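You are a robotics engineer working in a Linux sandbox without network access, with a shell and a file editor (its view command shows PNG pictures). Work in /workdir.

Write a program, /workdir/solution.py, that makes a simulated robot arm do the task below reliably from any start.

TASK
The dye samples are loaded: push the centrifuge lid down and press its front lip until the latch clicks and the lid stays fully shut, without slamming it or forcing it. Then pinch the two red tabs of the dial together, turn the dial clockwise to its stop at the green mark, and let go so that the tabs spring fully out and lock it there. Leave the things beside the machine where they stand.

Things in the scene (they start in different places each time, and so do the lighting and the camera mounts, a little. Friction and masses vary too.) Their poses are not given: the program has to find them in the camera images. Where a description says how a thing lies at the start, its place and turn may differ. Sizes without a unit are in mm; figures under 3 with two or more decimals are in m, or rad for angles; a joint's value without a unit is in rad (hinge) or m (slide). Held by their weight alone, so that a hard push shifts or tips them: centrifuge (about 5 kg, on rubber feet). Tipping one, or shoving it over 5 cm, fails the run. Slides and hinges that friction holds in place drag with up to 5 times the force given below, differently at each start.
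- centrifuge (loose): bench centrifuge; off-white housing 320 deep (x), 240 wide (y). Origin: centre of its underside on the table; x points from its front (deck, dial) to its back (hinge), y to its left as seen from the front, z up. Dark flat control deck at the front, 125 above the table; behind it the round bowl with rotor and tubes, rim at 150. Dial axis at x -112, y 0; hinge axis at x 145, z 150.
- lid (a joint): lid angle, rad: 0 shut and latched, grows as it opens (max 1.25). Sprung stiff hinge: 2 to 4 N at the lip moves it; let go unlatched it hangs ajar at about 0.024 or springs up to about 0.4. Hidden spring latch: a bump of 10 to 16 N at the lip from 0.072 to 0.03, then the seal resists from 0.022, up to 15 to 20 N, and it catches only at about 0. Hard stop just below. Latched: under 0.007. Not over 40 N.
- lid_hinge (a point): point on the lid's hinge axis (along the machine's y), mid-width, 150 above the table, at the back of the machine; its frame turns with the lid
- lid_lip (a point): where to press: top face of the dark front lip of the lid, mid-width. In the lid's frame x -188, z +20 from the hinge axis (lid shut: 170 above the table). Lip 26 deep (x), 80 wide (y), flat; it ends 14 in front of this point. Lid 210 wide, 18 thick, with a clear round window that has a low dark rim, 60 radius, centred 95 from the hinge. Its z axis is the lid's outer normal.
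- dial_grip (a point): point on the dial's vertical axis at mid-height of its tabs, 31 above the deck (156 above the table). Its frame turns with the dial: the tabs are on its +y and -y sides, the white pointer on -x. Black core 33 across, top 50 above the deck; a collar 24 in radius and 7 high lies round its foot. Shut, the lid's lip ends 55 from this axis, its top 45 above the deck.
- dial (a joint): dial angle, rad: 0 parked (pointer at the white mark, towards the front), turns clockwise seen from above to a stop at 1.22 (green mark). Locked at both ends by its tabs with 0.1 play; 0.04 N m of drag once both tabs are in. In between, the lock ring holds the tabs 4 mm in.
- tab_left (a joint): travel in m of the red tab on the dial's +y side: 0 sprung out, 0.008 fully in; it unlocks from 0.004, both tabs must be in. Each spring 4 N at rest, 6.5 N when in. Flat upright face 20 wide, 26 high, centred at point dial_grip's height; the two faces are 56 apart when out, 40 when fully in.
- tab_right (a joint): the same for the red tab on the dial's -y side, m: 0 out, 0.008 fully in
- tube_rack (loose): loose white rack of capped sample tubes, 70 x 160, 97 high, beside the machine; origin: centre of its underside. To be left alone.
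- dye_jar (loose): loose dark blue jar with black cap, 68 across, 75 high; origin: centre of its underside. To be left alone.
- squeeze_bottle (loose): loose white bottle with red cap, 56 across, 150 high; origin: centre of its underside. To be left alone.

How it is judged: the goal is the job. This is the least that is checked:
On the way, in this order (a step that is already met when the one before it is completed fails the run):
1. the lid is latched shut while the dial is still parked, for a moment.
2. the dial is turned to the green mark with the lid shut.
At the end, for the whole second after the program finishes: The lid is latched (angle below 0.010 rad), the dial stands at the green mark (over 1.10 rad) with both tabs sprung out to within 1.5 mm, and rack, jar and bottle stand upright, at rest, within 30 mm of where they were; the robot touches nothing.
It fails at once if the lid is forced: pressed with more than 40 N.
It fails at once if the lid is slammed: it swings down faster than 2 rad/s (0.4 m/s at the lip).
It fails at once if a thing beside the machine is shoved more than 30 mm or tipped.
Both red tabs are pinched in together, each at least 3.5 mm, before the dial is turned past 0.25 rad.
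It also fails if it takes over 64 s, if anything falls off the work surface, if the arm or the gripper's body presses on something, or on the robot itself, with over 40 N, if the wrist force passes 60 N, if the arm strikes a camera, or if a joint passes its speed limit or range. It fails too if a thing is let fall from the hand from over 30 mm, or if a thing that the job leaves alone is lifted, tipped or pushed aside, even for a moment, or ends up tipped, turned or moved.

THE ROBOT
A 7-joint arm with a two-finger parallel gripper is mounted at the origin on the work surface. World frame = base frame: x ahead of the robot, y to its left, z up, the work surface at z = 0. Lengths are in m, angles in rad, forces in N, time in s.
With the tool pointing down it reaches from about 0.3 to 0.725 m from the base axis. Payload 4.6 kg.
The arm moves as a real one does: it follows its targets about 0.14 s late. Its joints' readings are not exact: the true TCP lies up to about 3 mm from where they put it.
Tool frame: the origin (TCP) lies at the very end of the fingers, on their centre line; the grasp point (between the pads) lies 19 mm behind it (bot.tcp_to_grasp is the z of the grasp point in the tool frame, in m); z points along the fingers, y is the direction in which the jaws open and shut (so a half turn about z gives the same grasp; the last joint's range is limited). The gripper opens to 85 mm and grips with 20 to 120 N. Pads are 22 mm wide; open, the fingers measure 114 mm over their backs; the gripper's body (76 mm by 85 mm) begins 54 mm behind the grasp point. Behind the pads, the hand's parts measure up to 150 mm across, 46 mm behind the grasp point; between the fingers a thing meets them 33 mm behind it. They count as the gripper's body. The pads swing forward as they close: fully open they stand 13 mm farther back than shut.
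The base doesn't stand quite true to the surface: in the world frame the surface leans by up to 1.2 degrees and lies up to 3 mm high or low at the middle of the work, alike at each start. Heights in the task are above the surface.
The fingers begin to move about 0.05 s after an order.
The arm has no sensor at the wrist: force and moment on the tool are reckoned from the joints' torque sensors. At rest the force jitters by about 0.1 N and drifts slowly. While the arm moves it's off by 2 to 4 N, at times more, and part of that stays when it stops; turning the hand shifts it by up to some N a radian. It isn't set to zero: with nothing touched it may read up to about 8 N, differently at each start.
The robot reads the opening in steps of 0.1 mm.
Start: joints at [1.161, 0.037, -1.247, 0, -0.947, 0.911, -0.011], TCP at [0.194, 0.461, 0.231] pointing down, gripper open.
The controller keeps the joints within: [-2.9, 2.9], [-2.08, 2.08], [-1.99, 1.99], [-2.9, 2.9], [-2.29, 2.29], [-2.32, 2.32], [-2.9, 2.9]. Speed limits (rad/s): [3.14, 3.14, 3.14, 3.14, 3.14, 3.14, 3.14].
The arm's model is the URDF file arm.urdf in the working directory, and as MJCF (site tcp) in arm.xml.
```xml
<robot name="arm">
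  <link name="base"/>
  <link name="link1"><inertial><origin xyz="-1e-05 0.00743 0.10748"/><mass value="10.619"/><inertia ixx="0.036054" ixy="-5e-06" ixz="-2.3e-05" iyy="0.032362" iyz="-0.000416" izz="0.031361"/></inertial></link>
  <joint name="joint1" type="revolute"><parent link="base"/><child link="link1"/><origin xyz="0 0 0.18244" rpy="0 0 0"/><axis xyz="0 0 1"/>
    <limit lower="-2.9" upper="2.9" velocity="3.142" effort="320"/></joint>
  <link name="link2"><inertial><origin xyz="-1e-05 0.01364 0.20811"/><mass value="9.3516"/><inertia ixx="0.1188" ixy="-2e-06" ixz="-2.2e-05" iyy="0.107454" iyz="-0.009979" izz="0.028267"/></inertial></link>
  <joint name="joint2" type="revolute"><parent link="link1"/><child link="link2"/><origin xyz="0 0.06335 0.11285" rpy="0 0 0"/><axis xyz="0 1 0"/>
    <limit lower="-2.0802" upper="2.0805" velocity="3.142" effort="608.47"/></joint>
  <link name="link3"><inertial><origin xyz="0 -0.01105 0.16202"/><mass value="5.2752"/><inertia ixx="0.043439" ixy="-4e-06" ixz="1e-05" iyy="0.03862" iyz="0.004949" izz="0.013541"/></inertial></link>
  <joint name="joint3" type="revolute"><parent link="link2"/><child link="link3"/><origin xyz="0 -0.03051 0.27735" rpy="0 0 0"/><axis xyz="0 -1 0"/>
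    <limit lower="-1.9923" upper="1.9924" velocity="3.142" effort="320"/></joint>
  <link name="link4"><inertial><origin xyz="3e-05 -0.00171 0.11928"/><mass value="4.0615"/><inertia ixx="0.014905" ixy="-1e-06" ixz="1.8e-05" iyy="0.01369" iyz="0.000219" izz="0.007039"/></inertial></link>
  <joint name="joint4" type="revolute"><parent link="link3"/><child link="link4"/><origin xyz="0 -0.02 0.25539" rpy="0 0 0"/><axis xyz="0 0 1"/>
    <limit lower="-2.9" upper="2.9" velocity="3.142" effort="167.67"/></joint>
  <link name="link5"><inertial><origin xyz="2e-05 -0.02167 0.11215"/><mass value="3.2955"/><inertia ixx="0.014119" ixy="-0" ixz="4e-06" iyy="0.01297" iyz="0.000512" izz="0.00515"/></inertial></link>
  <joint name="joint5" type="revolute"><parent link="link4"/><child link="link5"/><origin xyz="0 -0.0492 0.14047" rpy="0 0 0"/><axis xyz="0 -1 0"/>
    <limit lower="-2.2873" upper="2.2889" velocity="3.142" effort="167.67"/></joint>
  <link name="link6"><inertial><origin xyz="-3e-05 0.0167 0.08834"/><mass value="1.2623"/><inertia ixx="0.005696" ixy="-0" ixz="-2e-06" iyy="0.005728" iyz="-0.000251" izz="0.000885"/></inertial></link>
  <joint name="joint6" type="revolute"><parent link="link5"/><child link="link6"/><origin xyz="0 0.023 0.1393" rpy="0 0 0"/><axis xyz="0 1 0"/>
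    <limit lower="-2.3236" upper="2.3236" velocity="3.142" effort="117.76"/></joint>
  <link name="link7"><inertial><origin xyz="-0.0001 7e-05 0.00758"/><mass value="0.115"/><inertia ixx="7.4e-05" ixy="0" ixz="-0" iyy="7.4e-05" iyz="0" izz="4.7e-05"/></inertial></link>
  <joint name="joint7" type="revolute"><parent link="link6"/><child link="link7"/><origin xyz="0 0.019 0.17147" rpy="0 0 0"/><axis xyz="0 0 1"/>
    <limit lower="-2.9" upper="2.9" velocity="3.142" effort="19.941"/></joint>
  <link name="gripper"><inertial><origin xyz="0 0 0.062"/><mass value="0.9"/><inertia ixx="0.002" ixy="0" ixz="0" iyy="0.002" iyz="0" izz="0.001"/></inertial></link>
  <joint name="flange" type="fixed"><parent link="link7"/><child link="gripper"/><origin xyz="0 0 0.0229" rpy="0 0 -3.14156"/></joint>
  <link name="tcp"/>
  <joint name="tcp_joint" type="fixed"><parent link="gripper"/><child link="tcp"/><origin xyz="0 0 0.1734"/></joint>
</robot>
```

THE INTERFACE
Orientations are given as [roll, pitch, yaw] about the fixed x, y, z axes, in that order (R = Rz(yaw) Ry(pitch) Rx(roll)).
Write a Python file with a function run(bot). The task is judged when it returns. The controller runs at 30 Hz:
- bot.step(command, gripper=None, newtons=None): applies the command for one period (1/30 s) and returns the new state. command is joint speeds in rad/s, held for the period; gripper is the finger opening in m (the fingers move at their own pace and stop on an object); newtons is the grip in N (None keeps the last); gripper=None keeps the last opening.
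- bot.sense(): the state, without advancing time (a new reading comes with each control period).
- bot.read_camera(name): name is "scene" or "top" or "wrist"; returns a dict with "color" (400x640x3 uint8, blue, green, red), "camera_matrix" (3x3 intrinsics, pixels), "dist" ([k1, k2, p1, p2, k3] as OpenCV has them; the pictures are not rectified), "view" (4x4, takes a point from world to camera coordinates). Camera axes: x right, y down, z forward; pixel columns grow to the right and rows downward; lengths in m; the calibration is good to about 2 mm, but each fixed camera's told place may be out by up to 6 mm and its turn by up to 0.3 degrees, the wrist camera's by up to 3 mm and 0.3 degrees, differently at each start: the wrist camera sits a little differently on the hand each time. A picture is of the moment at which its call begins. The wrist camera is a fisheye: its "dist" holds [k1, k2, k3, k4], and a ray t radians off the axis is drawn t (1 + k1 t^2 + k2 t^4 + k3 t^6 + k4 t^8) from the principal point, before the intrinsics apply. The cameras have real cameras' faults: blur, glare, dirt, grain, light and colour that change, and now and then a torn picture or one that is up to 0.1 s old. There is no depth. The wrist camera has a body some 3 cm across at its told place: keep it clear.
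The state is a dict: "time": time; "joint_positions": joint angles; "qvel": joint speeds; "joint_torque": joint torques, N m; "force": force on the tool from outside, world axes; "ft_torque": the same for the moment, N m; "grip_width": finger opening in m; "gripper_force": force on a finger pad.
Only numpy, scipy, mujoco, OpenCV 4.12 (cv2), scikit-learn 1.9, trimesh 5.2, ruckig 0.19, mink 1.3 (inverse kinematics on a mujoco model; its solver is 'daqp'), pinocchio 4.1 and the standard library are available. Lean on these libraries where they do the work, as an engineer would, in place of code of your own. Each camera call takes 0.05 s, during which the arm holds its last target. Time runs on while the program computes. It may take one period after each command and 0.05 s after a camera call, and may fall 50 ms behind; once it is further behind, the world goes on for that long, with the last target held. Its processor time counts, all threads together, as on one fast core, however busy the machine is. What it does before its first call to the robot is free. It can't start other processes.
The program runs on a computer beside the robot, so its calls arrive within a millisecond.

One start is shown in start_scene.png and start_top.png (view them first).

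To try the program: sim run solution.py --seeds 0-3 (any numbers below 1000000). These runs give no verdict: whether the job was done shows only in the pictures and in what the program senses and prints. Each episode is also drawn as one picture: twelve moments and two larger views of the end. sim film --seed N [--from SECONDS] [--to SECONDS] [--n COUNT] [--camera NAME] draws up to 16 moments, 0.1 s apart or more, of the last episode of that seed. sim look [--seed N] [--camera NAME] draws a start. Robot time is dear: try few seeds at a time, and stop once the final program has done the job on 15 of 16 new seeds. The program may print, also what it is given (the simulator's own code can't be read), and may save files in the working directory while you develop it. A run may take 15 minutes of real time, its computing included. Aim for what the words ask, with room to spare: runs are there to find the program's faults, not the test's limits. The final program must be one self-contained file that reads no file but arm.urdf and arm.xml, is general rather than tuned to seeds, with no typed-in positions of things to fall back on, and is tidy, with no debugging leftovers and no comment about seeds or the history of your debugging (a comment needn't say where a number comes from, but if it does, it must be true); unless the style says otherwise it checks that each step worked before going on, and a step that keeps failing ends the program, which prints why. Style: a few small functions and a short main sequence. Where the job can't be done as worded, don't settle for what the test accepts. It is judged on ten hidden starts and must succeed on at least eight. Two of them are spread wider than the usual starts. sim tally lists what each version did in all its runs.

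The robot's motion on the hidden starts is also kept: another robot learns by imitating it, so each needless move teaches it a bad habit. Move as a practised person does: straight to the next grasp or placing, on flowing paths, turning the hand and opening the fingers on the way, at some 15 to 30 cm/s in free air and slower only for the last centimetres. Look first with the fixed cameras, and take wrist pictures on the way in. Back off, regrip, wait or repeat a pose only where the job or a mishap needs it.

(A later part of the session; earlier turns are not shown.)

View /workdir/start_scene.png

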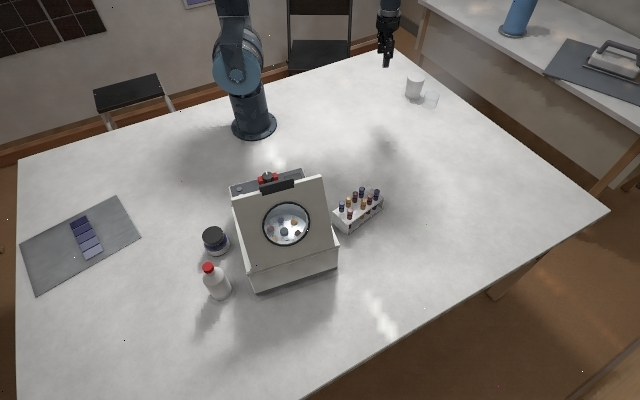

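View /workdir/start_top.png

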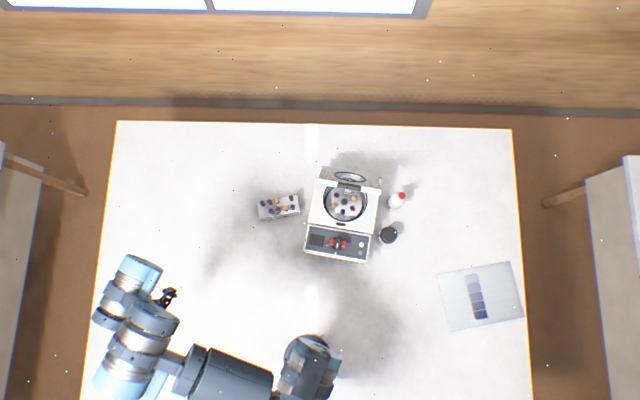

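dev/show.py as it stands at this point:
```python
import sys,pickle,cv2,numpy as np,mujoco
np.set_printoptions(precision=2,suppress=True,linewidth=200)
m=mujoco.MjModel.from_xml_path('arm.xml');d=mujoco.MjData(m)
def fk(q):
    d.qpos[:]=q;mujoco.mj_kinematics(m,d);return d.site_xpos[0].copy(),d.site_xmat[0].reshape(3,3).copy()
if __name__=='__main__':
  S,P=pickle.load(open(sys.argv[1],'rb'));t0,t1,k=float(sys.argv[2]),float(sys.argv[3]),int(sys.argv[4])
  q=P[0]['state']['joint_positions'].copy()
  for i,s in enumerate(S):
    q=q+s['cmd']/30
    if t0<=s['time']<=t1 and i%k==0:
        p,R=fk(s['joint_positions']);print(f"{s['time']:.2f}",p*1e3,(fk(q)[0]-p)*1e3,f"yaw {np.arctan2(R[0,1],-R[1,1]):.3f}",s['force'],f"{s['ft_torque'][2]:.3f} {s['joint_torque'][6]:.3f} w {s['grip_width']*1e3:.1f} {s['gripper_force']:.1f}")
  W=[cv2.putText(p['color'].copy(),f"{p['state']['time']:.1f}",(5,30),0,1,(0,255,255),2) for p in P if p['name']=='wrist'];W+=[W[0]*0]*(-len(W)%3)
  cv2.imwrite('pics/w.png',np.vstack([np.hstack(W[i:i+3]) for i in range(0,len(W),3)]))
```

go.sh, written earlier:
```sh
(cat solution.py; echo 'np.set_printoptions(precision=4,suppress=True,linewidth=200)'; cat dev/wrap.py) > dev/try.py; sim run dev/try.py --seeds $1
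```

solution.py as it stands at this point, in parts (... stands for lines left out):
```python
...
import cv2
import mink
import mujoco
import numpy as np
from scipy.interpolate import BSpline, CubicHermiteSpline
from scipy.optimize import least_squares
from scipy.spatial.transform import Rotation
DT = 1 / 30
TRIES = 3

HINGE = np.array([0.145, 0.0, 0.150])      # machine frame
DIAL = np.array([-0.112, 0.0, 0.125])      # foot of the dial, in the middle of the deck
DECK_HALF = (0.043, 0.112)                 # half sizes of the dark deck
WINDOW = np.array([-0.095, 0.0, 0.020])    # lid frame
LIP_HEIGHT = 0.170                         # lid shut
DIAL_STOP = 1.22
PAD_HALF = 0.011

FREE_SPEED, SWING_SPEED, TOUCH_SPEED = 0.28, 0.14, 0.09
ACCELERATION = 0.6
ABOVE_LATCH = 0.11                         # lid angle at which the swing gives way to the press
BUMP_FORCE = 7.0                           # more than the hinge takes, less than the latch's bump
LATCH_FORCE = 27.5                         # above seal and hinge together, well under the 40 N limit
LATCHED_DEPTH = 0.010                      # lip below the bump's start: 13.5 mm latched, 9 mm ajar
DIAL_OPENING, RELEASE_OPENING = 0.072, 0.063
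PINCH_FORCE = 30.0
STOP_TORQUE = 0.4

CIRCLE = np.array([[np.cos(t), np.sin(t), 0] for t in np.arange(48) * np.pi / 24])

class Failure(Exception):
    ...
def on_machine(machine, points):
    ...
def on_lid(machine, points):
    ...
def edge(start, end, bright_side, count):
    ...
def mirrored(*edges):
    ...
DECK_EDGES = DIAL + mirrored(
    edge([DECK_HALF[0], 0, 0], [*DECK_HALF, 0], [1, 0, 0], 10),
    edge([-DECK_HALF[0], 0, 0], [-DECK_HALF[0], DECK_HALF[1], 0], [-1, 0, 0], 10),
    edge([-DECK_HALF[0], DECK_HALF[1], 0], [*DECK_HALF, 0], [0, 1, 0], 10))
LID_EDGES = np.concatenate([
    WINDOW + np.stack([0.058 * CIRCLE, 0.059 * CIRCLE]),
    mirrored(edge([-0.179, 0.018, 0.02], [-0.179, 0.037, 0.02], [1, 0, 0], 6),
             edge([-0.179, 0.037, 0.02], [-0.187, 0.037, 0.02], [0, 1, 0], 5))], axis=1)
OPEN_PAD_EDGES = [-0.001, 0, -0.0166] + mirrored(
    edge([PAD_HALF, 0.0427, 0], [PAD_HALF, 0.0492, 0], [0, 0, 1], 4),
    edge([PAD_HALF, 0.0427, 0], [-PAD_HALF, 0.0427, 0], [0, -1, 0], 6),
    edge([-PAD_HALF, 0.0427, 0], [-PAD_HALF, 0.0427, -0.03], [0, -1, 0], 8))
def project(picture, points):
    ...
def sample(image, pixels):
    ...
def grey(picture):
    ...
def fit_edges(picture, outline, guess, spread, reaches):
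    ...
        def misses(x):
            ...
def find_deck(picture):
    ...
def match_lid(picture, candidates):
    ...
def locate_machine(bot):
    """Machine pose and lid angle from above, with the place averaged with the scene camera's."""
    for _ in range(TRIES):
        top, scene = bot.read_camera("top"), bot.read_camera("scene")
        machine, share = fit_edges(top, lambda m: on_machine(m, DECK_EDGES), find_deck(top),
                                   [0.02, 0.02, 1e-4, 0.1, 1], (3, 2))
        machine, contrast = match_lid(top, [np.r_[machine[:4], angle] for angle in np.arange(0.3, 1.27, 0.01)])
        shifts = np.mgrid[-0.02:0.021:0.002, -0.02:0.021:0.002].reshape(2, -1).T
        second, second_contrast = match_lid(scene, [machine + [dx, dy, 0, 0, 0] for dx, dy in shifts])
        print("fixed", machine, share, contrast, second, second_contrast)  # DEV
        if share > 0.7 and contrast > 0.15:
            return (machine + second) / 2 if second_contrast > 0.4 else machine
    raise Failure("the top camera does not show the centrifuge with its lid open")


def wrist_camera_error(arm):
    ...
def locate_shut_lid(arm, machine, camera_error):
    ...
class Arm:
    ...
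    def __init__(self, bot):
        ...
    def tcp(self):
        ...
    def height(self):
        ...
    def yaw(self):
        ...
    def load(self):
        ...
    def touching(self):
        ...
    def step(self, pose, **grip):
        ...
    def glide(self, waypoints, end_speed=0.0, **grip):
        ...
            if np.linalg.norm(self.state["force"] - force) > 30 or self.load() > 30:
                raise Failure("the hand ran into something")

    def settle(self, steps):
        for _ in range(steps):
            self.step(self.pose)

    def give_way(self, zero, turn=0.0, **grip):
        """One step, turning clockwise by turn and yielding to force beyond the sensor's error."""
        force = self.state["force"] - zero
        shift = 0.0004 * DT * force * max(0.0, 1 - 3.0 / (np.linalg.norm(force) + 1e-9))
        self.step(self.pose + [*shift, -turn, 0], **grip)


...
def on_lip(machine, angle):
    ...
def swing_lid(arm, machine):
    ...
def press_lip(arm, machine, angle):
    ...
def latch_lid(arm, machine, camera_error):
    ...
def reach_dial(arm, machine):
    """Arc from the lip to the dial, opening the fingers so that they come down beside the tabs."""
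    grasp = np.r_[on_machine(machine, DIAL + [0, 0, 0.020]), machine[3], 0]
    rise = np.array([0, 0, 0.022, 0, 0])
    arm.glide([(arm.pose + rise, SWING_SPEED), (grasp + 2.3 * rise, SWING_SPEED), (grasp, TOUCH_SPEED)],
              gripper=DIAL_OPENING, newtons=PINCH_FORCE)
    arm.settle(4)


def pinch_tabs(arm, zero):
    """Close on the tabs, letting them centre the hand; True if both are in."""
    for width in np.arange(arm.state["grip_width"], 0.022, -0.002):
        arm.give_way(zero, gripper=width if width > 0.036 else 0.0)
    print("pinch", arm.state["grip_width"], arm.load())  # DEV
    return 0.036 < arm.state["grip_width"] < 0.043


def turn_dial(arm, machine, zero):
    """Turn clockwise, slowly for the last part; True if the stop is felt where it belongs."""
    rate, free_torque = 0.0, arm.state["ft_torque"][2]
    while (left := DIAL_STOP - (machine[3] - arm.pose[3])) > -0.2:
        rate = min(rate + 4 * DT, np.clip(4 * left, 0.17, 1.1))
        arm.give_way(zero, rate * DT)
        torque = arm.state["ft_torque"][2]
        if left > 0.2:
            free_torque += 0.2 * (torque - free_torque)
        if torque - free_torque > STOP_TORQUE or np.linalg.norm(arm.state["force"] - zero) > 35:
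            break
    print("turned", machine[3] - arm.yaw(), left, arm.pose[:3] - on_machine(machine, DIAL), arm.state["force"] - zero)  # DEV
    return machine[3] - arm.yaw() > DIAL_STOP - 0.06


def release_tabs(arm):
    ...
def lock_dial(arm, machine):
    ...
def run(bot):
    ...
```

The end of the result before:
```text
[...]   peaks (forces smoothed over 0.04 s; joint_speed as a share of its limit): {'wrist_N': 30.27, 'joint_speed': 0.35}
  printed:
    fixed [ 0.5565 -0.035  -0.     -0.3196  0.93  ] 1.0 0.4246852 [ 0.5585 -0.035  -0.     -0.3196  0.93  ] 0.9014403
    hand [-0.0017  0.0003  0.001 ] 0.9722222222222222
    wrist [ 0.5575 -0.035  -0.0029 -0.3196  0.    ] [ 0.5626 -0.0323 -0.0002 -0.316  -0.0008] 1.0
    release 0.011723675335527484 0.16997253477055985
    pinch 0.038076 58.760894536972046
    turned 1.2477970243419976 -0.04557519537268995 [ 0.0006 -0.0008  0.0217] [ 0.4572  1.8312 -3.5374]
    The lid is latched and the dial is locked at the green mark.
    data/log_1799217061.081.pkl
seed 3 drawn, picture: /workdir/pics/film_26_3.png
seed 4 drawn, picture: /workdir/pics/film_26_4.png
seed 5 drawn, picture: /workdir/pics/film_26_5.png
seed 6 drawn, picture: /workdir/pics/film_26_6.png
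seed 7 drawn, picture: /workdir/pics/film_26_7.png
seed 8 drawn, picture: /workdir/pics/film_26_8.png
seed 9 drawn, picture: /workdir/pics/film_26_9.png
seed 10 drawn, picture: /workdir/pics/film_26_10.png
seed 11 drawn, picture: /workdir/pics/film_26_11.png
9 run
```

```bash
cd /workdir; cat > dev/chk.py <<'E'
import sys;sys.path[:0]=['.','dev']
import solution as S,glob
from show import *
for f in sorted(glob.glob('data/log*'))[5:]:
    St,P=pickle.load(open(f,'rb'));tp=[p for p in P if p['name']=='wrist'][-1]['state']['time']
    A=[s for s in St if 2<s['time']<=tp];g=np.array([s['gripper_force'] for s in A])*2;k=np.argmax(g>.5)
    p=np.array([fk(s['joint_positions'])[0] for s in A]);v=np.linalg.norm(np.diff(p,axis=0),axis=1)*30
    B=[s for s in St if s['time']>tp+.6];F=np.array([s['force'] for s in B]);T=np.array([s['ft_torque'][2] for s in B])
    c=P[0];m,_=S.fit_edges(c,lambda m:S.on_machine(m,S.DECK_EDGES),S.find_deck(c),[.02,.02,1e-4,.1,1],(3,2))
    an=np.arange(.3,1.27,.01);sc=np.array([S.match_lid(c,[np.r_[m[:4],a]])[1] for a in an]);a=an[sc.argmax()]
    print(f'touch v {v[k]:.3f} vmax {v[k:].max():.3f} min load {g[k:].min():.1f} first {g[k:k+4].max():.1f} swing max {g[k:k+35].max():.1f} dialF {np.linalg.norm(F-F[0],axis=1).max():.1f} Tz {np.ptp(T):.2f} | a {a:.2f} {sc.max():.2f} other {sc[abs(an-a)>.12].max():.2f}')
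E
python dev/chk.py
```

View /workdir/pics/film_26_9.png

```text
touch v 0.083 vmax 0.141 min load 2.1 first 2.4 swing max 2.6 dialF 34.2 Tz 0.84 | a 1.05 0.40 other 0.24
touch v 0.082 vmax 0.140 min load 1.8 first 2.3 swing max 2.6 dialF 30.4 Tz 1.43 | a 0.84 0.65 other 0.20
touch v 0.082 vmax 0.140 min load 2.2 first 2.2 swing max 2.6 dialF 29.4 Tz 1.41 | a 0.94 0.61 other 0.16
touch v 0.083 vmax 0.141 min load 1.9 first 2.4 swing max 2.6 dialF 29.5 Tz 0.86 | a 0.97 0.68 other 0.17
touch v 0.083 vmax 0.142 min load 1.9 first 2.3 swing max 2.5 dialF 29.5 Tz 0.89 | a 1.01 0.64 other 0.18
touch v 0.083 vmax 0.140 min load 2.3 first 2.6 swing max 2.8 dialF 32.2 Tz 0.81 | a 0.96 0.48 other 0.10
touch v 0.084 vmax 0.142 min load 2.2 first 2.4 swing max 2.7 dialF 39.1 Tz 1.16 | a 1.00 0.57 other 0.14
touch v 0.085 vmax 0.141 min load 2.3 first 2.5 swing max 2.8 dialF 34.5 Tz 1.14 | a 1.01 0.54 other 0.12
touch v 0.083 vmax 0.141 min load 2.1 first 2.6 swing max 2.6 dialF 32.1 Tz 0.90 | a 0.93 0.42 other 0.07
```

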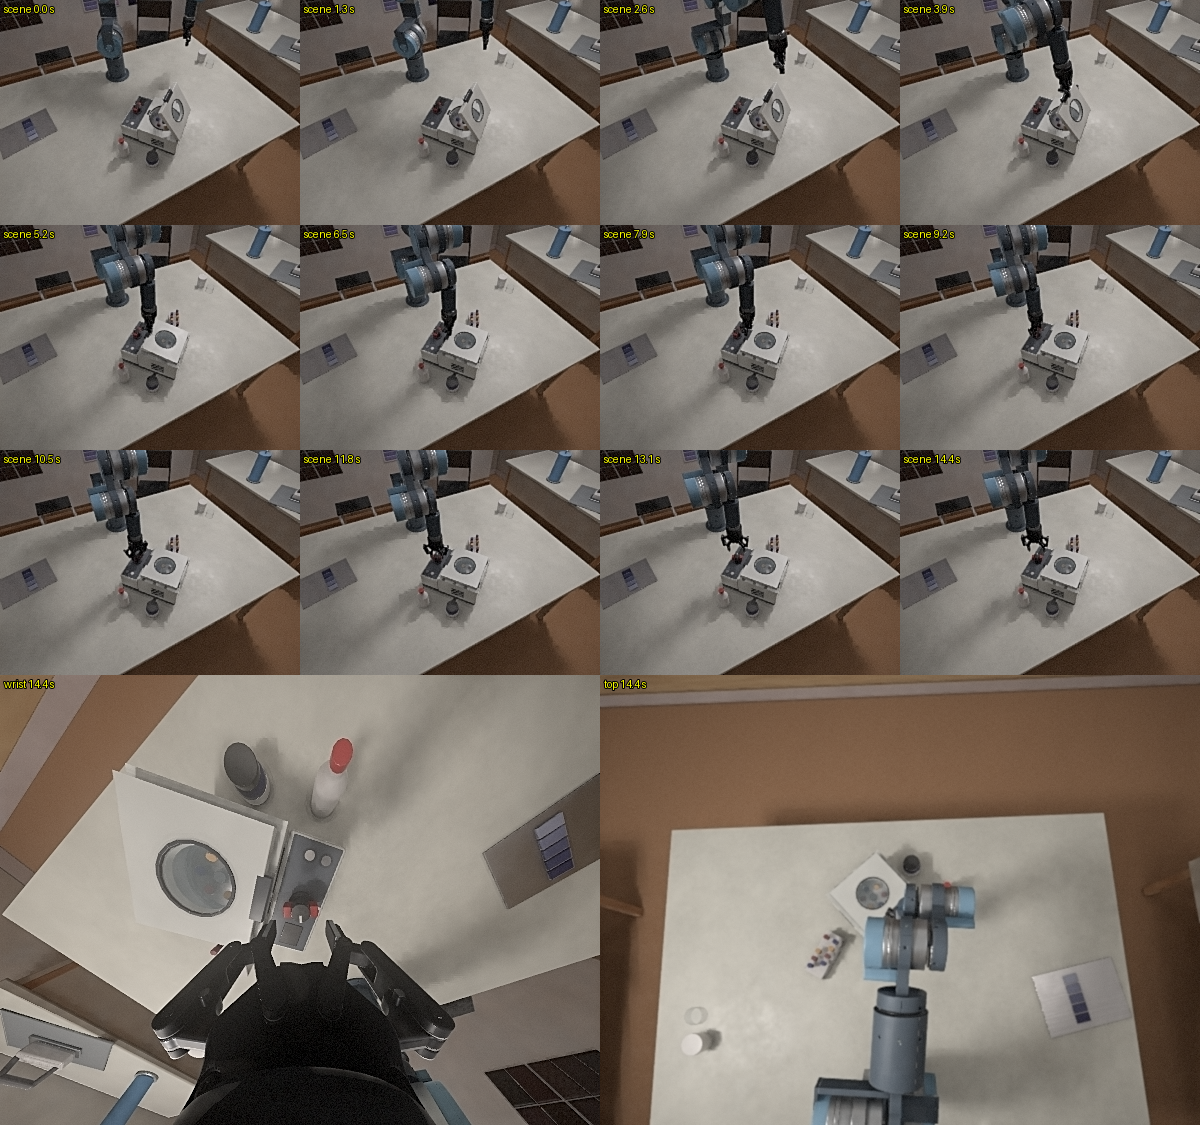

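```bash
cd /workdir; python dev/show.py data/log_1799217004.820.pkl 7.2 12.6 2 | cut -c1-150; python dev/show.py data/log_1799216912.969.pkl 11 12.2 2
```

```text
7.26 [556.48   5.82 166.38] [-0.71  0.05 -0.12] yaw 0.704 [-0.94 -1.19 28.77] 0.248 0.428 w 0.0 15.2
7.33 [556.5    5.84 166.5 ] [-0.57  0.17  1.37] yaw 0.704 [-1.   -1.04 24.87] 0.259 0.262 w 0.0 13.2
7.39 [556.56   5.87 167.05] [-0.46  0.29  2.42] yaw 0.704 [-2.3  -1.61 20.75] 0.291 0.079 w 0.0 11.3
7.46 [556.62   5.99 168.12] [-0.32  0.33  2.96] yaw 0.704 [-0.73 -2.37 16.2 ] 0.240 0.013 w 0.0 9.1
7.53 [556.62   6.13 169.18] [-0.14  0.35  3.5 ] yaw 0.704 [ 0.59 -2.8   0.51] 0.238 0.022 w 0.0 1.0
7.59 [555.63   6.31 169.62] [0.94 0.24 5.  ] yaw 0.704 [-1.62 -2.54 -1.98] 0.244 -0.015 w 0.0 0.0
7.66 [555.48   6.56 171.12] [ 0.64 -0.42  7.72] yaw 0.704 [-1.64 -2.5  -2.39] 0.245 0.062 w 5.9 0.0
7.72 [555.7    6.57 174.14] [-1.58 -2.25 10.5 ] yaw 0.704 [-1.   -1.62 -2.07] 0.168 -0.055 w 15.8 0.0
7.79 [555.1    5.74 178.82] [-4.82 -4.9  10.6 ] yaw 0.704 [-1.41 -1.78 -2.22] 0.203 -0.062 w 25.8 0.0
7.86 [553.13   3.57 184.21] [-8.84 -8.17  8.72] yaw 0.704 [-0.83 -1.69 -2.21] 0.197 -0.127 w 35.8 0.0
7.92 [549.66  -0.15 189.5 ] [-12.14 -10.59   5.16] yaw 0.705 [-0.33 -1.42 -1.64] 0.171 -0.166 w 45.7 0.0
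7.99 [543.69  -5.24 193.19] [-13.05 -11.74   2.02] yaw 0.705 [-1.32 -1.29 -1.34] 0.145 -0.166 w 55.6 0.0
8.06 [537.16 -11.08 194.95] [-13.4  -12.14  -0.28] yaw 0.705 [-1.16 -2.42 -1.95] 0.248 -0.006 w 65.3 0.0
8.12 [530.39 -17.16 195.34] [-13.17 -12.    -3.19] yaw 0.705 [-1.6  -2.39 -1.4 ] 0.231 -0.026 w 71.8 0.0
8.19 [523.67 -23.21 194.4 ] [-11.98 -10.98  -6.95] yaw 0.705 [-3.16 -0.94 -0.23] 0.089 -0.127 w 72.0 0.0
8.26 [517.38 -28.95 191.7 ] [ -9.86  -9.02 -10.73] yaw 0.705 [-1.89 -1.44 -0.38] 0.115 -0.081 w 72.0 0.0
8.32 [512.05 -33.84 187.07] [ -7.3   -6.65 -13.33] yaw 0.705 [-2.96 -2.42 -1.55] 0.209 0.031 w 72.0 0.0
8.39 [507.94 -37.52 180.9 ] [ -4.9   -4.52 -14.48] yaw 0.706 [-2.87 -1.5  -0.9 ] 0.125 -0.066 w 72.0 0.0
8.46 [505.02 -40.06 173.93] [ -2.99  -2.88 -14.58] yaw 0.706 [-2.25 -2.09 -1.6 ] 0.190 0.029 w 72.0 0.0
8.53 [503.08 -41.69 166.68] [ -1.56  -1.72 -14.05] yaw 0.706 [-2.47 -2.13 -1.79] 0.191 0.023 w 72.0 0.0
8.59 [501.56 -42.65 159.44] [ -0.21  -0.92 -12.11] yaw 0.706 [-2.26 -0.37 -0.84] 0.033 -0.136 w 72.0 0.0
8.66 [501.09 -43.17 152.98] [ 0.23 -0.42 -8.3 ] yaw 0.706 [-1.98 -0.9  -1.52] 0.091 -0.111 w 72.0 0.0
8.72 [501.14 -43.39 148.49] [ 0.18 -0.2  -4.15] yaw 0.706 [-1.37 -0.62 -0.82] 0.065 -0.115 w 72.0 0.0
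8.79 [501.21 -43.48 146.12] [ 0.11 -0.11 -1.78] yaw 0.706 [-1.32 -0.88 -0.59] 0.086 -0.180 w 72.0 0.0
8.86 [501.31 -43.54 145.27] [ 0.   -0.06 -0.92] yaw 0.706 [-1.04 -0.83 -0.51] 0.074 -0.130 w 72.0 0.0
8.93 [501.46 -43.58 145.01] [-0.14 -0.02 -0.67] yaw 0.706 [-0.92 -0.91 -0.67] 0.094 -0.132 w 70.9 0.0
8.99 [501.54 -43.62 144.89] [-0.22  0.03 -0.55] yaw 0.706 [-0.82 -0.91 -0.8 ] 0.088 -0.144 w 66.9 0.0
9.06 [501.55 -43.62 144.78] [-0.23  0.03 -0.44] yaw 0.706 [-1.09 -0.92 -0.78] 0.097 -0.136 w 62.9 0.0
9.12 [501.56 -43.63 144.71] [-0.24  0.04 -0.37] yaw 0.706 [-1.01 -1.   -0.56] 0.095 -0.102 w 58.9 0.0
9.19 [501.63 -43.65 144.69] [-0.31  0.06 -0.35] yaw 0.706 [-0.74 -1.46  8.11] 0.105 -0.136 w 55.1 4.1
9.26 [501.79 -43.72 144.73] [-0.48  0.12 -0.23] yaw 0.706 [-1.69 -1.11  8.99] 0.124 -0.110 w 51.1 4.7
9.32 [501.89 -43.73 144.74] [-0.58  0.13 -0.06] yaw 0.706 [-1.64 -0.76 10.16] 0.110 -0.138 w 47.1 5.3
9.39 [501.94 -43.73 144.77] [-0.63  0.13  0.13] yaw 0.706 [-1.49 -0.8  11.54] 0.107 -0.147 w 43.1 5.9
9.46 [501.79 -43.64 144.84] [-0.49  0.03  0.31] yaw 0.706 [-10.41   9.44  34.23] 0.127 -0.109 w 39.3 20.6
9.53 [501.78 -43.63 145.38] [-0.66  0.24  0.47] yaw 0.707 [-6.6   7.01 19.13] 0.158 -0.040 w 38.5 27.9
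9.59 [501.72 -43.64 145.48] [-0.72  0.43  0.81] yaw 0.707 [-5.21  6.8  15.03] 0.169 0.006 w 38.4 28.2
9.66 [501.69 -43.61 145.64] [-0.76  0.57  0.95] yaw 0.707 [-3.53  5.92  9.29] 0.172 0.196 w 38.3 28.9
9.72 [501.66 -43.56 145.75] [-0.78  0.63  1.02] yaw 0.707 [-2.31  4.19  5.2 ] 0.169 0.253 w 38.2 29.4
9.79 [501.65 -43.51 145.84] [-0.78  0.65  1.01] yaw 0.706 [-1.36  2.56  2.52] 0.194 0.772 w 38.1 29.7
9.86 [501.61 -43.45 145.94] [-0.73  0.62  0.92] yaw 0.695 [ 0.83  0.56 -1.09] 0.215 0.909 w 38.0 30.1
9.93 [501.59 -43.43 146.  ] [-0.71  0.6   0.85] yaw 0.670 [ 1.77 -0.47 -4.21] 0.208 0.938 w 38.0 30.4
9.99 [501.61 -43.42 146.  ] [-0.69  0.59  0.81] yaw 0.629 [ 2.01 -0.83 -5.16] 0.214 1.006 w 38.0 30.4
10.06 [501.61 -43.44 146.  ] [-0.66  0.6   0.75] yaw 0.571 [ 1.76 -1.8  -5.02] 0.260 0.896 w 38.0 30.4
10.12 [501.63 -43.45 146.02] [-0.64  0.59  0.67] yaw 0.504 [ 1.77 -3.1  -4.91] 0.340 0.749 w 37.8 30.5
10.19 [501.63 -43.47 146.03] [-0.6   0.59  0.61] yaw 0.434 [ 2.3  -2.99 -4.82] 0.337 0.669 w 37.8 30.5
10.26 [501.64 -43.49 146.03] [-0.57  0.58  0.56] yaw 0.361 [ 2.5  -3.04 -5.31] 0.329 0.652 w 37.8 30.5
10.32 [501.62 -43.51 146.01] [-0.5   0.56  0.51] yaw 0.288 [ 2.58 -3.6  -6.04] 0.368 0.644 w 37.8 30.5
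10.39 [501.66 -43.54 146.05] [-0.47  0.54  0.38] yaw 0.215 [ 2.7  -4.88 -6.25] 0.473 0.803 w 37.8 30.6
10.46 [501.67 -43.58 146.06] [-0.42  0.52  0.27] yaw 0.142 [ 2.45 -3.61 -6.51] 0.375 0.685 w 37.8 30.6
10.53 [501.66 -43.59 146.04] [-0.36  0.48  0.19] yaw 0.069 [ 2.17 -4.1  -6.58] 0.418 0.716 w 37.8 30.7
10.59 [501.7  -43.63 146.03] [-0.34  0.47  0.12] yaw -0.005 [ 0.84 -4.59 -4.25] 0.474 0.806 w 37.8 31.1
10.66 [501.74 -43.67 146.  ] [-0.36  0.46  0.1 ] yaw -0.078 [-0.08 -4.63 -3.09] 0.493 0.790 w 37.8 31.5
10.72 [501.74 -43.67 145.98] [-0.35  0.43  0.11] yaw -0.151 [-0.56 -5.03 -2.34] 0.506 0.838 w 37.8 31.7
10.79 [501.74 -43.71 145.96] [-0.34  0.43  0.12] yaw -0.224 [-1.42 -5.62 -0.92] 0.564 0.577 w 37.8 31.8
10.86 [501.76 -43.74 145.97] [-0.36  0.42  0.1 ] yaw -0.289 [-1.77 -5.12 -0.45] 0.548 0.455 w 37.8 31.9
10.93 [501.78 -43.75 145.98] [-0.38  0.39  0.1 ] yaw -0.342 [-1.74 -5.13 -0.97] 0.523 0.450 w 37.8 31.9
10.99 [501.75 -43.76 145.97] [-0.36  0.37  0.11] yaw -0.383 [-1.95 -4.71 -0.74] 0.510 0.443 w 37.8 31.9
11.06 [501.78 -43.78 145.98] [-0.4   0.36  0.09] yaw -0.415 [-1.8  -5.66 -1.39] 0.515 0.503 w 37.8 31.9
11.12 [501.78 -43.79 145.99] [-0.41  0.31  0.07] yaw -0.440 [-2.52 -5.42 -1.05] 0.583 0.588 w 37.8 31.9
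11.19 [501.76 -43.82 145.97] [-0.4   0.3   0.09] yaw -0.458 [-2.94 -4.64 -0.88] 0.607 0.750 w 37.8 31.9
11.26 [501.76 -43.84 146.  ] [-0.41  0.3   0.05] yaw -0.472 [-1.93 -4.35 -1.73] 0.589 0.787 w 37.8 31.6
11.32 [501.73 -43.87 145.99] [-0.38  0.31  0.05] yaw -0.485 [-1.23 -3.58 -2.5 ] 0.566 0.799 w 37.8 31.4
11.39 [501.65 -43.85 145.99] [-0.31  0.29  0.05] yaw -0.497 [-0.88 -3.1  -2.83] 0.598 0.848 w 37.8 31.3
11.46 [501.67 -43.85 146.02] [-0.33  0.28  0.01] yaw -0.508 [-0.65 -2.91 -3.65] 0.581 0.807 w 37.8 31.1
11.53 [501.63 -43.87 146.02] [-0.28  0.29 -0.01] yaw -0.520 [-0.35 -3.05 -4.51] 0.738 0.966 w 37.8 30.9
11.59 [501.63 -43.83 146.02] [-0.27  0.22 -0.05] yaw -0.530 [-0.11 -3.71 -4.77] 0.965 1.241 w 37.8 31.0
11.66 [501.62 -43.8  146.05] [-0.26  0.19 -0.08] yaw -0.541 [-0.05 -4.08 -4.94] 1.196 1.267 w 37.8 31.3
11.72 [501.24 -43.69 145.86] [0.12 0.08 0.12] yaw -0.549 [ -3.73  -4.25 -10.53] 0.751 0.876 w 40.5 6.1
11.79 [501.13 -43.71 145.84] [0.24 0.1  0.13] yaw -0.552 [ -4.5   -3.73 -11.59] 0.722 0.898 w 43.4 5.7
11.86 [501.11 -43.72 145.84] [0.25 0.11 0.13] yaw -0.553 [ -5.12  -3.4  -11.51] 0.687 0.884 w 46.4 5.3
11.93 [501.13 -43.69 145.84] [0.23 0.09 0.14] yaw -0.554 [ -5.38  -3.48 -11.19] 0.676 0.914 w 49.5 4.8
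11.99 [501.12 -43.65 145.84] [0.24 0.04 0.13] yaw -0.554 [ -5.31  -3.44 -10.33] 0.651 0.849 w 52.4 4.4
12.06 [501.12 -43.64 145.83] [0.24 0.03 0.14] yaw -0.554 [-5.41 -3.42 -9.61] 0.646 0.869 w 55.4 4.0
12.12 [501.2  -43.63 145.92] [0.16 0.02 0.06] yaw -0.554 [-5.3  -3.51 -1.16] 0.581 0.771 w 58.4 0.0
12.19 [501.25 -43.64 145.97] [0.11 0.03 0.01] yaw -0.554 [-5.08 -3.44 -1.15] 0.563 0.732 w 61.4 0.0
12.26 [501.25 -43.64 145.99] [ 0.11  0.03 -0.02] yaw -0.554 [-5.07 -3.5  -1.33] 0.566 0.662 w 62.9 0.0
12.32 [501.26 -43.63 146.03] [0.1  0.03 0.28] yaw -0.554 [-5.07 -3.45 -1.27] 0.564 0.658 w 63.0 0.0
12.39 [501.36 -43.63 146.16] [0.01 0.02 2.77] yaw -0.554 [-5.22 -3.27 -1.32] 0.563 0.606 w 63.0 0.0
12.46 [501.96 -43.7  147.19] [-0.6   0.09  7.  ] yaw -0.554 [-5.28 -3.64 -1.35] 0.610 0.587 w 63.0 0.0
12.53 [502.02 -43.71 150.24] [-0.66  0.1  11.84] yaw -0.554 [-5.27 -4.27 -1.99] 0.601 0.602 w 63.0 0.0
12.59 [501.78 -43.69 155.67] [-0.42  0.08 15.67] yaw -0.554 [-4.02 -3.47 -1.96] 0.462 0.409 w 63.0 0.0
11.03 [422.    88.   144.65] [-0.04 -0.04  0.01] yaw -0.922 [ 4.06 -4.84  0.28] -0.820 -0.609 w 37.8 31.8
11.09 [422.01  88.   144.67] [-0.04 -0.05 -0.01] yaw -0.934 [ 4.37 -4.61 -0.35] -0.894 -0.661 w 37.8 31.7
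11.16 [422.01  87.99 144.68] [-0.04 -0.04 -0.02] yaw -0.945 [ 4.36 -4.76 -0.88] -0.922 -0.712 w 37.8 31.6
11.22 [422.01  87.98 144.68] [-0.04 -0.05 -0.02] yaw -0.957 [ 4.6  -4.84 -1.27] -0.997 -0.758 w 37.8 31.5
11.29 [421.99  87.96 144.66] [-0.02 -0.04 -0.01] yaw -0.968 [ 4.33 -4.51 -1.46] -0.824 -0.620 w 37.8 31.5
11.36 [422.    87.97 144.69] [-0.03 -0.06 -0.05] yaw -0.979 [ 4.7  -4.29 -2.28] -0.698 -0.440 w 37.8 31.8
11.43 [422.02  87.97 144.7 ] [-0.04 -0.07 -0.06] yaw -0.990 [ 4.24 -3.73 -2.16] -0.412 -0.156 w 37.8 32.2
11.49 [422.01  87.97 144.7 ] [-0.03 -0.07 -0.07] yaw -1.001 [ 3.75 -3.95 -2.18] -0.188 0.036 w 37.8 32.9
11.56 [422.01  88.   144.7 ] [-0.03 -0.1  -0.07] yaw -1.012 [ 4.04 -4.19 -2.2 ] -0.081 0.134 w 37.8 33.7
11.62 [421.88  88.02 144.66] [ 0.1  -0.12 -0.02] yaw -1.022 [  1.33  -0.94 -12.57] -0.230 0.046 w 38.9 19.3
11.69 [421.8   88.02 144.59] [ 0.18 -0.12  0.05] yaw -1.030 [ 3.5  -3.49 -8.09] -0.923 -1.134 w 42.0 5.9
11.76 [421.8   87.99 144.58] [ 0.18 -0.09  0.06] yaw -1.030 [ 3.26 -3.77 -9.33] -0.933 -0.705 w 44.9 5.5
11.82 [421.82  87.97 144.57] [ 0.16 -0.07  0.06] yaw -1.031 [ 3.44 -3.95 -8.83] -0.935 -0.777 w 47.9 5.1
11.89 [421.82  87.93 144.57] [ 0.16 -0.03  0.06] yaw -1.031 [ 3.58 -4.18 -8.38] -0.959 -0.799 w 51.0 4.7
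11.96 [421.84  87.94 144.59] [ 0.13 -0.04  0.04] yaw -1.031 [ 3.73 -4.2  -7.88] -0.958 -0.853 w 53.9 4.2
12.03 [421.83  87.96 144.61] [ 0.15 -0.05  0.03] yaw -1.031 [ 3.23 -4.65 -4.79] -1.019 -0.894 w 56.9 2.5
12.09 [422.03  88.   144.71] [-0.05 -0.1  -0.07] yaw -1.031 [ 3.84 -4.45 -0.32] -1.063 -0.921 w 60.0 0.0
12.16 [422.14  88.02 144.77] [-0.16 -0.12 -0.14] yaw -1.031 [ 3.83 -4.64 -0.41] -1.092 -1.053 w 62.6 0.0
```

```bash
cd /workdir; python - <<'E'
s=open('solution.py').read()
def rep(a,b):
    global s
    assert s.count(a)==1,a
    s=s.replace(a,b)
rep('''def give_way(self, zero, turn=0.0, **grip):
        """One step, turning clockwise by turn and yielding to force beyond the sensor's error."""''','''def give_way(self, zero, move, **grip):
        """One step by move, yielding to any force beyond the sensor's error."""''')
rep("self.pose + [*shift, -turn, 0]","self.pose + move + [*shift, 0, 0]")
rep("arm.give_way(zero, rate * DT)","arm.give_way(zero, [0, 0, 0, -rate * DT, 0])")
rep('''    """Close on the tabs, letting them centre the hand; True if both are in."""
    for width in np.arange(arm.state["grip_width"], 0.022, -0.002):
        arm.give_way(zero, gripper=width if width > 0.036 else 0.0)
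''','''    """Close on the tabs, letting them centre the hand; True if both are in."""
    for width in np.arange(arm.state["grip_width"], 0.020, -0.002):
        rise = 0.0003 if 0.040 < width < 0.062 else 0.0      # the pads swing forward as they close
        arm.give_way(zero, [0, 0, rise, 0, 0], gripper=width)
''')
rep("DIAL + [0, 0, 0.020]","DIAL + [0, 0, 0.018]")
rep("grasp + 2.3 * rise","grasp + 2.4 * rise")
rep('''        if left > 0.2:
            free_torque += 0.2 * (torque - free_torque)
''','''        if left > 0.2 or torque < free_torque:
            free_torque += 0.2 * (torque - free_torque)
''')
rep("LATCHED_DEPTH = 0.010                      # lip below the bump's start: 13.5 mm latched, 9 mm ajar","LATCHED_DEPTH = 0.0095                     # only a latched lip stays this far below the bump's start")
rep("DIAL_STOP = 1.22\n","LID_MAX = 1.25\nDIAL_STOP = 1.22\n")
rep('''        machine, contrast = match_lid(top, [np.r_[machine[:4], angle] for angle in np.arange(0.3, 1.27, 0.01)])
''','''        machine, contrast = match_lid(top, [np.r_[machine[:4], a] for a in np.linspace(0.3, LID_MAX, 96)])
        if contrast < 0.3:      # a wide open lid stands edge-on to the top camera
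            machine[4] = LID_MAX
''')
rep('''        if share > 0.7 and contrast > 0.15:
            return (machine + second) / 2 if second_contrast > 0.4 else machine
    raise Failure("the top camera does not show the centrifuge with its lid open")''','''        if share > 0.6 and second_contrast > 0.4:
            return (machine + second) / 2
        if share > 0.6 and contrast >= 0.3:
            return machine
    raise Failure("the fixed cameras do not show the centrifuge with its lid open")''')
open('solution.py','w').write(s)
E
sh dev/go.sh 12-14 | tee dev/out.txt; f=$(grep -o 'data/log.*' dev/out.txt | head -1); python dev/show.py $f 8.8 12.4 2
```

```text
seed 12: ran (14.35 s, 0.12 s of it while the program computed)
  peaks (forces smoothed over 0.04 s; joint_speed as a share of its limit): {'wrist_N': 31.17, 'joint_speed': 0.35}
  printed:
    fixed [ 0.5188  0.1742 -0.      0.0564  1.06  ] 1.0 0.52557147 [ 0.5248  0.1702 -0.      0.0564  1.06  ] 0.7444179
    hand [ 0.0019 -0.0007 -0.0016] 0.9444444444444444
    wrist [ 0.5218  0.1722 -0.006   0.0564  0.    ] [ 0.5153  0.1734 -0.004   0.0615 -0.0006] 1.0
    release 0.011409181882293645 0.16662839256473194
    pinch 0.037848 61.23404145240784
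    turned 1.2414559280838344 -0.03990852870602324 [ 0.0005 -0.0005  0.0211] [-2.0389 -0.1646  7.1034]
    The lid is latched and the dial is locked at the green mark.
    data/log_1799217273.377.pkl
seed 13: ran (14.09 s, 0.12 s of it while the program computed)
  peaks (forces smoothed over 0.04 s; joint_speed as a share of its limit): {'wrist_N': 30.41, 'joint_speed': 0.35}
  printed:
    fixed [ 0.5868  0.1573 -0.      0.3517  0.83  ] 1.0 0.6752794 [ 0.5808  0.1533 -0.      0.3517  0.83  ] 0.85889935
    hand [ 0.0006  0.0011 -0.0011] 0.9444444444444444
    wrist [ 0.5838  0.1553 -0.0056  0.3517  0.    ] [ 0.5808  0.1543 -0.0037  0.3505 -0.0006] 1.0
    release 0.011439449908458493 0.16718869758996702
    pinch 0.037848 61.003907918930054
    turned 1.2421385756756538 -0.03990852870602324 [ 0.0008 -0.0003  0.021 ] [-0.7954 -1.2766  4.633 ]
    The lid is latched and the dial is locked at the green mark.
    data/log_1799217273.235.pkl
seed 14: ran (14.48 s, 0.12 s of it while the program computed)
  peaks (forces smoothed over 0.04 s; joint_speed as a share of its limit): {'wrist_N': 30.02, 'joint_speed': 0.35}
  printed:
    fixed [0.6146 0.0719 0.     0.4331 0.97  ] 0.7166666666666667 0.52191854 [0.6106 0.0759 0.     0.4331 0.97  ] 0.879616
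    hand [-0.0006  0.0003 -0.0003] 1.0
    wrist [ 0.6126  0.0739 -0.0043  0.4331  0.    ] [ 0.6131  0.0674 -0.0025  0.4488 -0.0004] 1.0
    release 0.011508073719243256 0.1684844462766897
    pinch 0.037962 60.780723094940186
    turned 1.2419427373971268 -0.03990852870602324 [ 0.0007 -0.0004  0.0209] [-0.3687 -2.083   3.4909]
    The lid is latched and the dial is locked at the green mark.
    data/log_1799217274.907.pkl
seed 12 drawn, picture: /workdir/pics/film_29_12.png
seed 13 drawn, picture: /workdir/pics/film_29_13.png
seed 14 drawn, picture: /workdir/pics/film_29_14.png
3 run
8.82 [403.64 166.56 140.26] [-0.12 -0.05 -0.64] yaw 0.062 [1.06 4.54 0.19] 0.056 0.319 w 70.9 0.0
8.88 [403.68 166.58 140.12] [-0.17 -0.08 -0.49] yaw 0.062 [0.76 4.39 0.25] 0.119 0.339 w 66.9 0.0
8.95 [403.74 166.61 140.05] [-0.22 -0.11 -0.12] yaw 0.062 [0.76 4.54 0.21] 0.107 0.347 w 62.9 0.0
9.02 [403.79 166.63 140.02] [-0.28 -0.12  0.51] yaw 0.062 [0.87 4.58 0.47] 0.107 0.289 w 58.9 0.0
9.08 [403.86 166.62 140.05] [-0.35 -0.12  1.08] yaw 0.062 [0.73 4.69 8.04] 0.102 0.309 w 55.1 4.1
9.15 [403.88 166.61 140.38] [-0.37 -0.1   1.5 ] yaw 0.062 [0.78 4.61 9.11] 0.093 0.273 w 51.1 4.7
9.22 [403.9  166.61 140.98] [-0.4  -0.1   1.66] yaw 0.062 [ 0.31  4.12 10.19] 0.035 0.238 w 47.1 5.3
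9.28 [403.93 166.66 141.67] [-0.44 -0.16  1.75] yaw 0.062 [-0.08  3.97  8.26] 0.028 0.270 w 43.1 5.9
9.35 [403.93 166.62 142.3 ] [-0.46 -0.13  1.25] yaw 0.062 [-0.42  0.85 14.33] 0.017 0.224 w 39.2 16.8
9.42 [403.97 166.54 142.96] [-0.54 -0.11  0.83] yaw 0.062 [-0.42  3.13  2.69] 0.019 0.257 w 38.1 29.8
9.48 [403.95 166.55 143.01] [-0.52 -0.12  0.78] yaw 0.062 [0.64 3.43 0.8 ] 0.026 0.210 w 38.0 29.9
9.55 [403.9  166.53 143.11] [-0.47 -0.1   0.68] yaw 0.062 [ 2.07  3.73 -3.04] -0.004 0.143 w 37.8 30.3
9.62 [403.87 166.52 143.18] [-0.44 -0.09  0.59] yaw 0.062 [ 3.29  4.27 -5.74] 0.011 0.177 w 37.8 30.6
9.68 [403.84 166.51 143.24] [-0.37 -0.09  0.44] yaw 0.061 [ 4.12  4.59 -8.2 ] 0.010 0.330 w 37.7 30.9
9.75 [403.82 166.49 143.28] [-0.3  -0.06  0.25] yaw 0.057 [ 4.48  4.76 -9.52] 0.130 0.787 w 37.7 31.0
9.82 [403.83 166.49 143.31] [-0.24 -0.06  0.04] yaw 0.039 [  4.92   4.69 -10.31] 0.096 0.817 w 37.7 31.1
9.88 [403.8  166.49 143.28] [-0.13 -0.06 -0.14] yaw 0.007 [  4.95   3.79 -10.93] 0.101 0.921 w 37.7 31.1
9.95 [403.81 166.48 143.3 ] [-0.07 -0.06 -0.36] yaw -0.043 [  4.58   5.21 -10.35] 0.342 1.057 w 37.7 31.1
10.02 [403.84 166.49 143.31] [-0.02 -0.06 -0.58] yaw -0.106 [  5.06   5.46 -11.14] 0.382 0.898 w 37.7 31.1
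10.08 [403.84 166.49 143.31] [ 0.07 -0.04 -0.81] yaw -0.175 [  5.72   4.97 -12.14] 0.350 0.743 w 37.7 31.1
10.15 [403.85 166.49 143.29] [ 0.17 -0.03 -1.04] yaw -0.247 [  6.91   5.11 -11.02] 0.258 0.602 w 37.7 31.5
10.22 [403.89 166.51 143.23] [ 0.23 -0.05 -1.18] yaw -0.319 [ 5.93  4.9  -7.42] 0.353 0.661 w 37.7 32.3
10.28 [403.93 166.52 143.17] [ 0.26 -0.06 -1.23] yaw -0.393 [ 4.37  4.11 -4.56] 0.468 0.747 w 37.7 33.3
10.35 [403.96 166.53 143.1 ] [ 0.28 -0.08 -1.19] yaw -0.466 [ 3.45  2.75 -0.19] 0.433 0.762 w 37.7 34.1
10.42 [404.   166.54 143.08] [ 0.25 -0.09 -1.16] yaw -0.539 [2.96 1.96 2.51] 0.458 0.775 w 37.7 34.6
10.48 [404.01 166.54 143.08] [ 0.24 -0.11 -1.14] yaw -0.612 [2.29 1.09 2.33] 0.483 0.783 w 37.7 34.8
10.55 [404.03 166.55 143.08] [ 0.24 -0.15 -1.12] yaw -0.686 [2.27 0.47 3.07] 0.496 0.797 w 37.7 34.8
10.62 [404.03 166.55 143.07] [ 0.25 -0.19 -1.07] yaw -0.759 [2.47 1.42 2.41] 0.654 0.947 w 37.7 34.8
10.68 [404.05 166.52 143.07] [ 0.24 -0.2  -1.05] yaw -0.832 [2.64 1.22 3.19] 0.676 0.917 w 37.7 34.7
10.75 [404.05 166.51 143.07] [ 0.26 -0.22 -1.02] yaw -0.902 [ 1.95 -0.    3.38] 0.499 0.447 w 37.7 34.7
10.82 [404.08 166.48 143.07] [ 0.24 -0.25 -0.98] yaw -0.961 [ 2.23 -0.05  3.33] 0.443 0.347 w 37.7 34.7
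10.88 [404.09 166.47 143.07] [ 0.24 -0.29 -0.94] yaw -1.008 [ 1.75 -0.33  2.89] 0.347 0.249 w 37.7 34.7
10.95 [404.11 166.44 143.06] [ 0.23 -0.32 -0.9 ] yaw -1.045 [1.54 0.3  2.6 ] 0.357 0.353 w 37.7 34.7
11.02 [404.12 166.41 143.08] [ 0.22 -0.33 -0.88] yaw -1.073 [0.89 1.44 2.44] 0.515 0.572 w 37.7 34.7
11.08 [404.14 166.39 143.08] [ 0.21 -0.32 -0.87] yaw -1.094 [1.65 2.51 2.1 ] 0.610 0.686 w 37.7 34.7
11.15 [404.18 166.35 143.07] [ 0.16 -0.28 -0.87] yaw -1.110 [-0.99  2.69  1.86] 0.515 0.678 w 37.7 34.7
11.22 [404.24 166.28 143.04] [ 0.09 -0.23 -0.82] yaw -1.123 [-2.19  2.99  4.29] 0.433 0.633 w 37.7 35.4
11.28 [404.26 166.26 143.02] [ 0.02 -0.22 -0.72] yaw -1.135 [-2.9   3.82  6.21] 0.462 0.663 w 37.7 35.7
11.35 [404.24 166.27 143.01] [-0.03 -0.24 -0.61] yaw -1.147 [-2.95  3.7   6.37] 0.405 0.639 w 37.7 35.7
11.42 [404.24 166.26 143.02] [-0.09 -0.24 -0.52] yaw -1.158 [-2.2   3.76  6.48] 0.404 0.624 w 37.7 35.7
11.48 [404.26 166.26 143.03] [-0.16 -0.25 -0.42] yaw -1.169 [-1.84  3.79  6.64] 0.609 0.847 w 37.7 35.7
11.55 [404.24 166.23 143.02] [-0.18 -0.24 -0.3 ] yaw -1.180 [-0.93  4.31  7.02] 0.933 1.177 w 37.7 35.8
11.62 [404.24 166.24 143.02] [-0.18 -0.25 -0.31] yaw -1.191 [-0.63  4.85  6.9 ] 1.254 1.366 w 37.7 36.1
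11.68 [404.1  166.23 142.89] [-0.04 -0.24 -0.18] yaw -1.198 [ 0.8   6.53 -7.76] 0.801 1.056 w 40.5 6.1
11.75 [404.09 166.16 142.86] [-0.03 -0.17 -0.15] yaw -1.202 [ 1.06  5.09 -9.06] 0.767 0.936 w 43.4 5.7
11.82 [404.11 166.09 142.84] [-0.05 -0.09 -0.12] yaw -1.203 [ 1.23  4.88 -8.87] 0.749 0.958 w 46.4 5.3
11.88 [404.12 166.02 142.83] [-0.06 -0.02 -0.12] yaw -1.204 [ 1.43  4.49 -8.26] 0.723 0.971 w 49.5 4.9
11.95 [404.11 165.95 142.8 ] [-0.05  0.04 -0.09] yaw -1.204 [ 1.61  4.27 -7.63] 0.733 0.922 w 52.4 4.4
12.02 [404.15 165.9  142.81] [-0.09  0.09 -0.1 ] yaw -1.204 [ 1.99  3.92 -6.94] 0.713 0.911 w 55.4 4.0
12.08 [404.22 165.89 142.84] [-0.16  0.11 -0.13] yaw -1.204 [ 2.21  3.42 -0.01] 0.643 0.826 w 58.4 0.0
12.15 [404.32 165.9  142.88] [-0.26  0.09 -0.16] yaw -1.205 [2.31 3.27 0.3 ] 0.616 0.792 w 61.4 0.0
12.22 [404.32 165.88 142.88] [-0.26  0.12 -0.17] yaw -1.205 [2.27 3.21 0.1 ] 0.599 0.749 w 62.9 0.0
12.28 [404.34 165.92 142.92] [-0.28  0.08  0.12] yaw -1.205 [2.18 3.23 0.13] 0.609 0.682 w 63.0 0.0
12.35 [404.34 165.91 142.94] [-0.28  0.08  2.73] yaw -1.205 [2.3  3.35 0.07] 0.608 0.688 w 63.0 0.0
```

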